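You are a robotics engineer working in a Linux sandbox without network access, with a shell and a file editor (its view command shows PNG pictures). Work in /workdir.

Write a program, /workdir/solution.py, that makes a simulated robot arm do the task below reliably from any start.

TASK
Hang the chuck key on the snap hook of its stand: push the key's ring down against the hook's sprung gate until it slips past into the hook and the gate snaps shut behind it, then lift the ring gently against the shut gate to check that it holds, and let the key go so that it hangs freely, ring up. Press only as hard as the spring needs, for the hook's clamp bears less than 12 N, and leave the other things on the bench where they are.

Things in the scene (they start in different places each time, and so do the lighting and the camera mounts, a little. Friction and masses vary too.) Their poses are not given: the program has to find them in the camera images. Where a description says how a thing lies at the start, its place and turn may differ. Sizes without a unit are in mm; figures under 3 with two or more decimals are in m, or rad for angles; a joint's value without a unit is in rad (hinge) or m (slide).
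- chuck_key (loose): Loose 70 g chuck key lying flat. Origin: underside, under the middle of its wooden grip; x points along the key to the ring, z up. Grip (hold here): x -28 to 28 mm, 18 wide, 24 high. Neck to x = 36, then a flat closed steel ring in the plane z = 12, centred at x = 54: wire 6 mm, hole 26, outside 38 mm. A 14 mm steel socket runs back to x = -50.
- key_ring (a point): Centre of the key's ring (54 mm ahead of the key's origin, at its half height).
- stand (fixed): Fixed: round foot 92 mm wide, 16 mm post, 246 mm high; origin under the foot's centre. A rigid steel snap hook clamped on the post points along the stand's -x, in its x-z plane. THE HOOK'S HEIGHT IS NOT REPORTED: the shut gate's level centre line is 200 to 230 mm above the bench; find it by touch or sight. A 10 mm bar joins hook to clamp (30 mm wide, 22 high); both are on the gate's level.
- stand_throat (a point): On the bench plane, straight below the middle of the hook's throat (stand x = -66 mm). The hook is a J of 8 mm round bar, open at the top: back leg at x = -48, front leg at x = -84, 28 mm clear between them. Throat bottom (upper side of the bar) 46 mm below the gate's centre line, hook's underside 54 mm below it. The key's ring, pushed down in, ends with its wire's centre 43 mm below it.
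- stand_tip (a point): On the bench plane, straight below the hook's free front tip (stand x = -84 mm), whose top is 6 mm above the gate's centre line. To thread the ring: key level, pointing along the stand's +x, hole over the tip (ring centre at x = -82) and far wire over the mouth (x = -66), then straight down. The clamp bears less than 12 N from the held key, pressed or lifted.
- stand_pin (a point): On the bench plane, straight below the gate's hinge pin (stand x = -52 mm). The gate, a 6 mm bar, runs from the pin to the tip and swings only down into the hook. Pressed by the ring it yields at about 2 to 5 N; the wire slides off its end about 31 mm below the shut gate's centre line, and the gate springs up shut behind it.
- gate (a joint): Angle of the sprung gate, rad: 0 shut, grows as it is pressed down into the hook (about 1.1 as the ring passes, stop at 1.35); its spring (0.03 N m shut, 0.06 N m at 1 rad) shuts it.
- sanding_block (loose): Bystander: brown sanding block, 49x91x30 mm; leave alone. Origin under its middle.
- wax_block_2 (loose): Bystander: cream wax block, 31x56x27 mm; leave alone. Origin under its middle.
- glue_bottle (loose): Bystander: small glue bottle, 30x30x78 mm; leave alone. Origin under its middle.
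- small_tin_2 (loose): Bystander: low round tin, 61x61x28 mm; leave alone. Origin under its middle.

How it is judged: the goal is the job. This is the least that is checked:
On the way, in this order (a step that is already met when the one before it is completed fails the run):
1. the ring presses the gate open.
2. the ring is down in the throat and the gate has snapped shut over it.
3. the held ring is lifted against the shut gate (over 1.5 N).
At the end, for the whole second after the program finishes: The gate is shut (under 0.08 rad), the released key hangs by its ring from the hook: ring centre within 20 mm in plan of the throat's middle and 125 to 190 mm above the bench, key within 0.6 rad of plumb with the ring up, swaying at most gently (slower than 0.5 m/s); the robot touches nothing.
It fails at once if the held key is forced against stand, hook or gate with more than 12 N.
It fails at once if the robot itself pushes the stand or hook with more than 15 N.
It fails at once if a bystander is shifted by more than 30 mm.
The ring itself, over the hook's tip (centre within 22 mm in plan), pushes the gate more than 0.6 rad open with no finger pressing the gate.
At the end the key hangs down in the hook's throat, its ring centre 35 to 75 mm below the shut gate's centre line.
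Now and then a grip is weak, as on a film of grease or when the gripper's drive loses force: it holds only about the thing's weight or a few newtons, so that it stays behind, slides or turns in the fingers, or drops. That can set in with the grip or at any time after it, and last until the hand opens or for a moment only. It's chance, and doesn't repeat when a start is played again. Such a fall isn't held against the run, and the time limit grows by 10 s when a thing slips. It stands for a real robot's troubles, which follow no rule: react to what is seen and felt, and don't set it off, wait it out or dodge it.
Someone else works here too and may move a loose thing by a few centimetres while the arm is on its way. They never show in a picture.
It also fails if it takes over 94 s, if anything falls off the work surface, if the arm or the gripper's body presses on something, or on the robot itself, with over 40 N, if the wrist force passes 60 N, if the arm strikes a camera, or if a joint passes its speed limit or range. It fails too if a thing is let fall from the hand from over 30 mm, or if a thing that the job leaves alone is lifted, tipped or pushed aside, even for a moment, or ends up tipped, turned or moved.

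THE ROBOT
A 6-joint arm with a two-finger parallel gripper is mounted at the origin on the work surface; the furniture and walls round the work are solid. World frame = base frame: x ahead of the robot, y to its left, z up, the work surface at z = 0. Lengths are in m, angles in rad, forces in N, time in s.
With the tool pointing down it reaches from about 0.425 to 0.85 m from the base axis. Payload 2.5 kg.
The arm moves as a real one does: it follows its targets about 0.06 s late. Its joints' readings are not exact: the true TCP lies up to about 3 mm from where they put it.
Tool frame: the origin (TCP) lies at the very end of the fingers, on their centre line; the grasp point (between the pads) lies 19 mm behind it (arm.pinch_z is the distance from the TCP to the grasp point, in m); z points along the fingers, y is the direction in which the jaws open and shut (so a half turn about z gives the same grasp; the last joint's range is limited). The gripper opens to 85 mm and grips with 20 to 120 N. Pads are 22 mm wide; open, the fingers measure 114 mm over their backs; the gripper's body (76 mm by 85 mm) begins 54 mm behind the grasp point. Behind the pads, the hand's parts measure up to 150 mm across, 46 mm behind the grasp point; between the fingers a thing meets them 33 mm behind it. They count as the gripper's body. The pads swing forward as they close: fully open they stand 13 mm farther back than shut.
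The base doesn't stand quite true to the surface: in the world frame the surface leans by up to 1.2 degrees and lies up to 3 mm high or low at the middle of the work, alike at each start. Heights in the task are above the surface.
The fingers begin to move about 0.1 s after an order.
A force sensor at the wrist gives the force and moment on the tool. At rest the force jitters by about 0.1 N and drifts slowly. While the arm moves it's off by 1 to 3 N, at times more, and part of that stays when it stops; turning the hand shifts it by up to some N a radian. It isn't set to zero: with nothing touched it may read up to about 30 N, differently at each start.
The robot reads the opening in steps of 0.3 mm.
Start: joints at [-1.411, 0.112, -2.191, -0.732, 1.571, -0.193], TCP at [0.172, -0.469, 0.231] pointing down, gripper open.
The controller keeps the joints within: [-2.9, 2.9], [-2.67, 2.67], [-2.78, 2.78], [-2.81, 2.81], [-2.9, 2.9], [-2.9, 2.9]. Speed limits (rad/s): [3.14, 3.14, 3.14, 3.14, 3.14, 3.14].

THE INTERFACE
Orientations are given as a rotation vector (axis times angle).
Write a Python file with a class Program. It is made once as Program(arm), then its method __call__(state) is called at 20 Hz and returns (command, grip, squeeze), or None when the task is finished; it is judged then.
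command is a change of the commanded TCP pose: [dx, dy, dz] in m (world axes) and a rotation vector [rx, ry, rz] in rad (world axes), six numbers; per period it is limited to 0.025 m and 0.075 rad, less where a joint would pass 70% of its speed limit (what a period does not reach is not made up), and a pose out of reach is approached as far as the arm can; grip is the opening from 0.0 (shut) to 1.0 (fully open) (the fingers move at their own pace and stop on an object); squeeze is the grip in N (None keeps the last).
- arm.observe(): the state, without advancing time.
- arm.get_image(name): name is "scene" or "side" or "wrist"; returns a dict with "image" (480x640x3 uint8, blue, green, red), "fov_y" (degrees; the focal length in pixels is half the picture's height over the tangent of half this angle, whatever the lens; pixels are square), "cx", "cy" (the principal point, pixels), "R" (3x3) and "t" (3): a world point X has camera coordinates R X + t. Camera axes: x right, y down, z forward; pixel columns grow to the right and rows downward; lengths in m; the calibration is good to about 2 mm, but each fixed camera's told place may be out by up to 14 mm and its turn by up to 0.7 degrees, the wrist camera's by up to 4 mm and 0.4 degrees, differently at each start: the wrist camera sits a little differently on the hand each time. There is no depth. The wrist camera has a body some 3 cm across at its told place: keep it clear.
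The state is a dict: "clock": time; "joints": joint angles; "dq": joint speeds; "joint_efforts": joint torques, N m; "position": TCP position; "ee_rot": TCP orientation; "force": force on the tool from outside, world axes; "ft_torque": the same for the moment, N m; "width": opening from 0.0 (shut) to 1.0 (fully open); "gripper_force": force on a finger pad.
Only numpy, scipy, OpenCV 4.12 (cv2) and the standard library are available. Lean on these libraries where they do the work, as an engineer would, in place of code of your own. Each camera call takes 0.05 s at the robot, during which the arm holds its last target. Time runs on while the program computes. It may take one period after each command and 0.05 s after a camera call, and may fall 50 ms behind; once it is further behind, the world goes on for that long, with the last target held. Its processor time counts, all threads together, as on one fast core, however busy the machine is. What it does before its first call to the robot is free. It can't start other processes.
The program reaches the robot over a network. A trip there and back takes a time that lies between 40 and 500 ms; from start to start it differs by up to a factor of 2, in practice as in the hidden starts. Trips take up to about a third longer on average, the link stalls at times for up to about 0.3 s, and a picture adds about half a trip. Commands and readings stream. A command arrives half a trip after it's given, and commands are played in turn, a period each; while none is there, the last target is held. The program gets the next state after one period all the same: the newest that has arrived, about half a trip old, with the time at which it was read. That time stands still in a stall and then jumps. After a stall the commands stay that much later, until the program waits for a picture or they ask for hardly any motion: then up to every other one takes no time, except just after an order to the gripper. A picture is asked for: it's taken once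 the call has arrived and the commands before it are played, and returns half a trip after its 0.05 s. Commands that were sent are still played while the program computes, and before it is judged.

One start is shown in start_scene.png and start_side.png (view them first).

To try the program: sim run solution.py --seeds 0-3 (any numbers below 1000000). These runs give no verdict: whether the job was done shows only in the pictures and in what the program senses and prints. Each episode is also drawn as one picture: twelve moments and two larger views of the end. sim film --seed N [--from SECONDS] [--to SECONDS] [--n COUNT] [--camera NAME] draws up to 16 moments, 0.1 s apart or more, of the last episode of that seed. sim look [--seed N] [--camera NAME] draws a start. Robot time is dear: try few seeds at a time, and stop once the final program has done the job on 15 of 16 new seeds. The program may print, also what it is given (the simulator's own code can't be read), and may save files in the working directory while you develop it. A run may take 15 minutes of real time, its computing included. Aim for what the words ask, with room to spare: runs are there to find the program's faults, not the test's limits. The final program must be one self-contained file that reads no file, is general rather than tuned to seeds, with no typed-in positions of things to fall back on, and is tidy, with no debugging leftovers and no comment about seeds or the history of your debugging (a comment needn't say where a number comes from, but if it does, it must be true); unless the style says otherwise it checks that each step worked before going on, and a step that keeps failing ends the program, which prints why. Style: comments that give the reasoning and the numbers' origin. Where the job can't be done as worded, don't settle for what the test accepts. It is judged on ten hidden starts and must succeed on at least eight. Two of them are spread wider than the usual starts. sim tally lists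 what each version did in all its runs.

View /workdir/start_scene.png

View /workdir/start_side.png

```bash
cd /workdir; ls -la; sim --help; nproc; python3 -V
```

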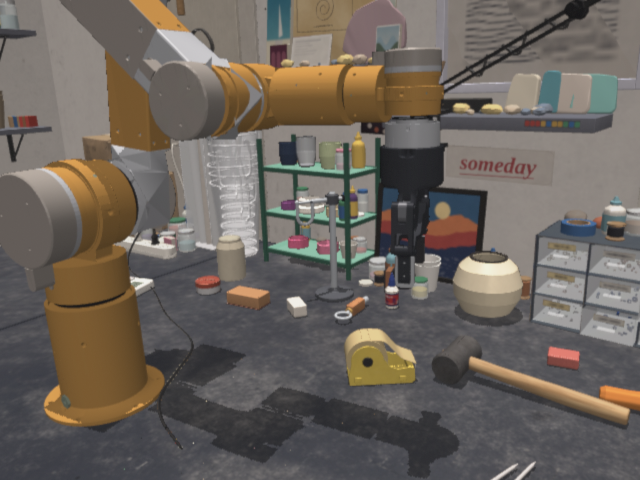

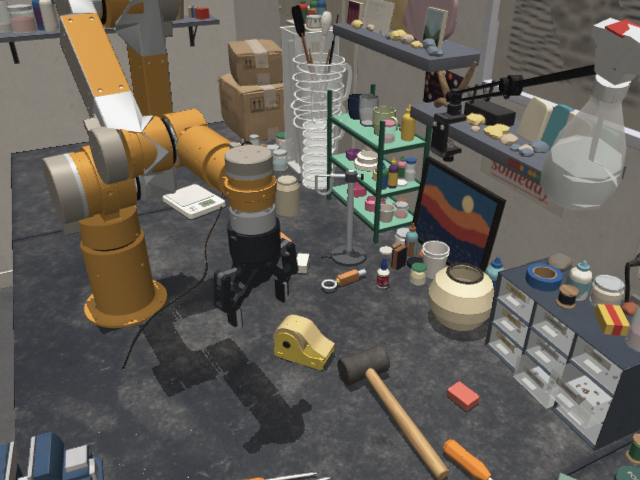

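```text
total 836
drwxr-xr-x  3 agent agent   4096 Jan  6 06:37 .
drwxr-xr-x 23 root  root    4096 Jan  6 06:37 ..
drwxr-xr-x  2 agent agent   4096 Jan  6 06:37 pics
-rw-r--r--  1 agent agent 363541 Jan  1  1970 start_scene.png
-rw-r--r--  1 agent agent 475549 Jan  1  1970 start_side.png
usage: sim [-h] {run,look,film,tally} ...

positional arguments:
  {run,look,film,tally}

options:
  -h, --help            show this help message and exit
4
Python 3.13.15
```

```bash
cd /workdir; sim run --help; sim look --help; sim film --help; ls pics
cat > probe.py <<'E'
import numpy as np, cv2, pickle, time
class Program:
    def __init__(s, arm):
        s.arm=arm; s.n=0
        print([a for a in dir(arm) if not a.startswith('_')], arm.pinch_z)
        st=arm.observe(); print(st)
        d={}
        for c in ('scene','side','wrist'):
            im=arm.get_image(c); d[c]=im
            print(c,{k:v for k,v in im.items() if k!='image'}, 'pos',-np.array(im['R']).T@im['t'], arm.observe()['clock'])
        d['st']=st
        pickle.dump(d,open('d_%d.pkl'%int(time.time()*1000),'wb'))
    def __call__(s,st):
        s.n+=1
        print(st['clock'],st['position'])
        if s.n>16: return None
        return [0,0,0.005,0,0,0],1.0,None
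E
sim run probe.py --seeds 0-1
```

```text
usage: sim run [-h] [--seeds SEEDS] [--film] program

positional arguments:
  program

options:
  -h, --help     show this help message and exit
  --seeds SEEDS
  --film
usage: sim look [-h] [--seed SEED] [--camera CAMERA]

options:
  -h, --help       show this help message and exit
  --seed SEED
  --camera CAMERA
usage: sim film [-h] [--seed SEED] [--from START] [--to STOP] [--n N]
                [--camera CAMERA]

options:
  -h, --help       show this help message and exit
  --seed SEED
  --from START
  --to STOP
  --n N
  --camera CAMERA
seed 0: ran (2.56 s)
  peaks (forces smoothed over 0.04 s; joint_speed as a share of its limit): {'wrist_N': 1.91, 'joint_speed': 0.13}
  printed:
    ['PlanningError', 'get_image', 'observe', 'pinch_z'] 0.0187
    {'clock': 0.0, 'joints': array([-1.41159413,  0.11650628, -2.1910662 , -0.72719146,  1.57077362,
           -0.19251847]), 'dq': array([ 0.00086186, -0.00040526, -0.00194885, -0.00063448, -0.00190365,
           -0.00010265]), 'joint_efforts': array([ 3.54368566e-01, -2.59207333e+01,  2.23422330e+01, -5.87423807e+00,
           -3.04727178e-03,  2.52894567e-02]), 'position': array([ 0.17200682, -0.46790304,  0.22780237]), 'ee_rot': array([-2.57018174,  1.79458074,  0.0104698 ]), 'force': array([  3.35647408,   6.20217886, -10.37276763]), 'ft_torque': array([ 0.20241177, -0.01783516,  0.05626357]), 'gripper_force': 0.0, 'width': 1.0002927400468384}
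    scene {'fov_y': 47.4270055680971, 'cx': 328.41014650251685, 'cy': 241.11233644577112, 'R': array([[ 0.61588102, -0.78662054, -0.04380298],
           [-0.24164091, -0.13568771, -0.9608322 ],
           [ 0.74986681,  0.60234291, -0.27364718]]), 't': array([-0.38344133,  0.2361987 ,  0.89961137])} pos [-0.38135921 -0.8114481   0.45632756] 0.1167
    side {'fov_y': 46.25813047354625, 'cx': 319.2754905259995, 'cy': 232.30946719365156, 'R': array([[ 0.88608886, -0.46201499, -0.0372651 ],
           [-0.26065627, -0.43019582, -0.86428576],
           [ 0.38328169,  0.77554736, -0.50161882]]), 't': array([-0.45519659,  0.18655442,  1.31383994])} pos [-0.05159958 -1.14899781  0.80332022] 0.2583
    wrist {'fov_y': 70.3328883437587, 'cx': 314.5344603115426, 'cy': 241.34112418989665, 'R': array([[-0.93859226, -0.34501216, -0.00334345],
           [-0.32822467,  0.88985142,  0.31691168],
           [-0.10636321,  0.29854825, -0.94844916]]), 't': array([0.02012709, 0.43251121, 0.53379319])} pos [ 0.21762794 -0.53728964  0.36927514] 0.4
    0.4 [ 0.17201768 -0.46792364  0.22782373]
    0.45 [ 0.1720221  -0.46791982  0.22782059]
    0.5 [ 0.17199993 -0.46784609  0.2278298 ]
    0.55 [ 0.17164236 -0.46689506  0.22936325]
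    0.5917 [ 0.17198998 -0.46717707  0.23416179]
    0.6417 [ 0.17207168 -0.46842337  0.24107208]
    0.7 [ 0.17218732 -0.46879105  0.2476642 ]
    0.75 [ 0.17214341 -0.46864517  0.25261105]
    0.8 [ 0.17210044 -0.46855563  0.25748935]
    0.85 [ 0.17214863 -0.46851862  0.26248226]
    0.9 [ 0.17209763 -0.46855765  0.26748466]
    0.95 [ 0.17214318 -0.46853154  0.27246622]
    1.0 [ 0.17210607 -0.46854661  0.27744935]
    1.05 [ 0.17212976 -0.4685313   0.28243274]
    1.1 [ 0.17211599 -0.46853831  0.28742106]
    1.15 [ 0.17211593 -0.46853668  0.29239138]
    1.2 [ 0.17211995 -0.4685324   0.29737693]
seed 1: ran (2.46 s)
  peaks (forces smoothed over 0.04 s; joint_speed as a share of its limit): {'wrist_N': 1.92, 'joint_speed': 0.13}
  printed:
    ['PlanningError', 'get_image', 'observe', 'pinch_z'] 0.0187
    {'clock': 0.0, 'joints': array([-1.41158564,  0.11651406, -2.19107804, -0.72719991,  1.57077602,
           -0.19249601]), 'dq': array([-4.37606225e-04,  5.10771370e-04, -1.67169259e-03,  6.93901826e-05,
            1.71236659e-03,  1.53698120e-03]), 'joint_efforts': array([  0.36804473, -26.00343304,  22.37344675,  -5.86487224,
             0.06664343,   0.05879232]), 'position': array([ 0.17201073, -0.46789767,  0.22779516]), 'ee_rot': array([-2.57016131,  1.79459319,  0.0104794 ]), 'force': array([ 0.85482452, -6.09022625, -2.67954776]), 'ft_torque': array([0.02619016, 0.00718594, 0.01329429]), 'gripper_force': 0.0, 'width': 1.0002927400468384}
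    scene {'fov_y': 47.4270055680971, 'cx': 328.41014650251685, 'cy': 241.11233644577112, 'R': array([[ 0.62308912, -0.78205563, -0.01220417],
           [-0.22124388, -0.16126318, -0.96179277],
           [ 0.75020737,  0.6019827 , -0.27350636]]), 't': array([-0.38746547,  0.2262727 ,  0.87079496])} pos [-0.36178983 -0.7907336   0.45106671] 0.0917
    side {'fov_y': 46.25813047354625, 'cx': 319.2754905259995, 'cy': 232.30946719365156, 'R': array([[ 0.89135287, -0.45280495, -0.02139481],
           [-0.25751712, -0.46695514, -0.8459538 ],
           [ 0.37306165,  0.75955288, -0.53282683]]), 't': array([-0.47081355,  0.15662374,  1.3228229 ])} pos [-0.03350019 -1.14480439  0.82725901] 0.2083
    wrist {'fov_y': 70.3328883437587, 'cx': 314.5344603115426, 'cy': 241.34112418989665, 'R': array([[-0.93859277, -0.34501077, -0.00334389],
           [-0.32822272,  0.88984971,  0.31691852],
           [-0.10636474,  0.29855497, -0.94844687]]), 't': array([0.02012924, 0.4325056 , 0.53379683])} pos [ 0.21762849 -0.53728787  0.36927621] 0.3167
    0.3167 [ 0.17201806 -0.46792431  0.22782137]
    0.3667 [ 0.17201617 -0.46792465  0.2278248 ]
    0.4167 [ 0.17191842 -0.46758079  0.22792879]
    0.4667 [ 0.17169212 -0.46681248  0.23095603]
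    0.5167 [ 0.17214134 -0.46783528  0.23771105]
    0.5667 [ 0.17204813 -0.4687593   0.24408839]
    0.6167 [ 0.17222734 -0.46873213  0.2493475 ]
    0.6667 [ 0.17208578 -0.46862441  0.25423252]
    0.7167 [ 0.17214146 -0.46852461  0.25914518]
    0.7667 [ 0.17211745 -0.46854044  0.26416093]
    0.8167 [ 0.17211754 -0.46856347  0.26916555]
    0.8667 [ 0.17212905 -0.46852917  0.27412372]
    0.9167 [ 0.17210723 -0.46854228  0.27911047]
    0.9667 [ 0.17212835 -0.46851968  0.28407904]
    1.0167 [ 0.17211381 -0.46852953  0.28906351]
    1.0667 [ 0.17212358 -0.46853097  0.29405238]
    1.1167 [ 0.17211224 -0.46853813  0.29903913]
seed 0 drawn, picture: /workdir/pics/film_2_0.png
seed 1 drawn, picture: /workdir/pics/film_2_1.png
2 run
```

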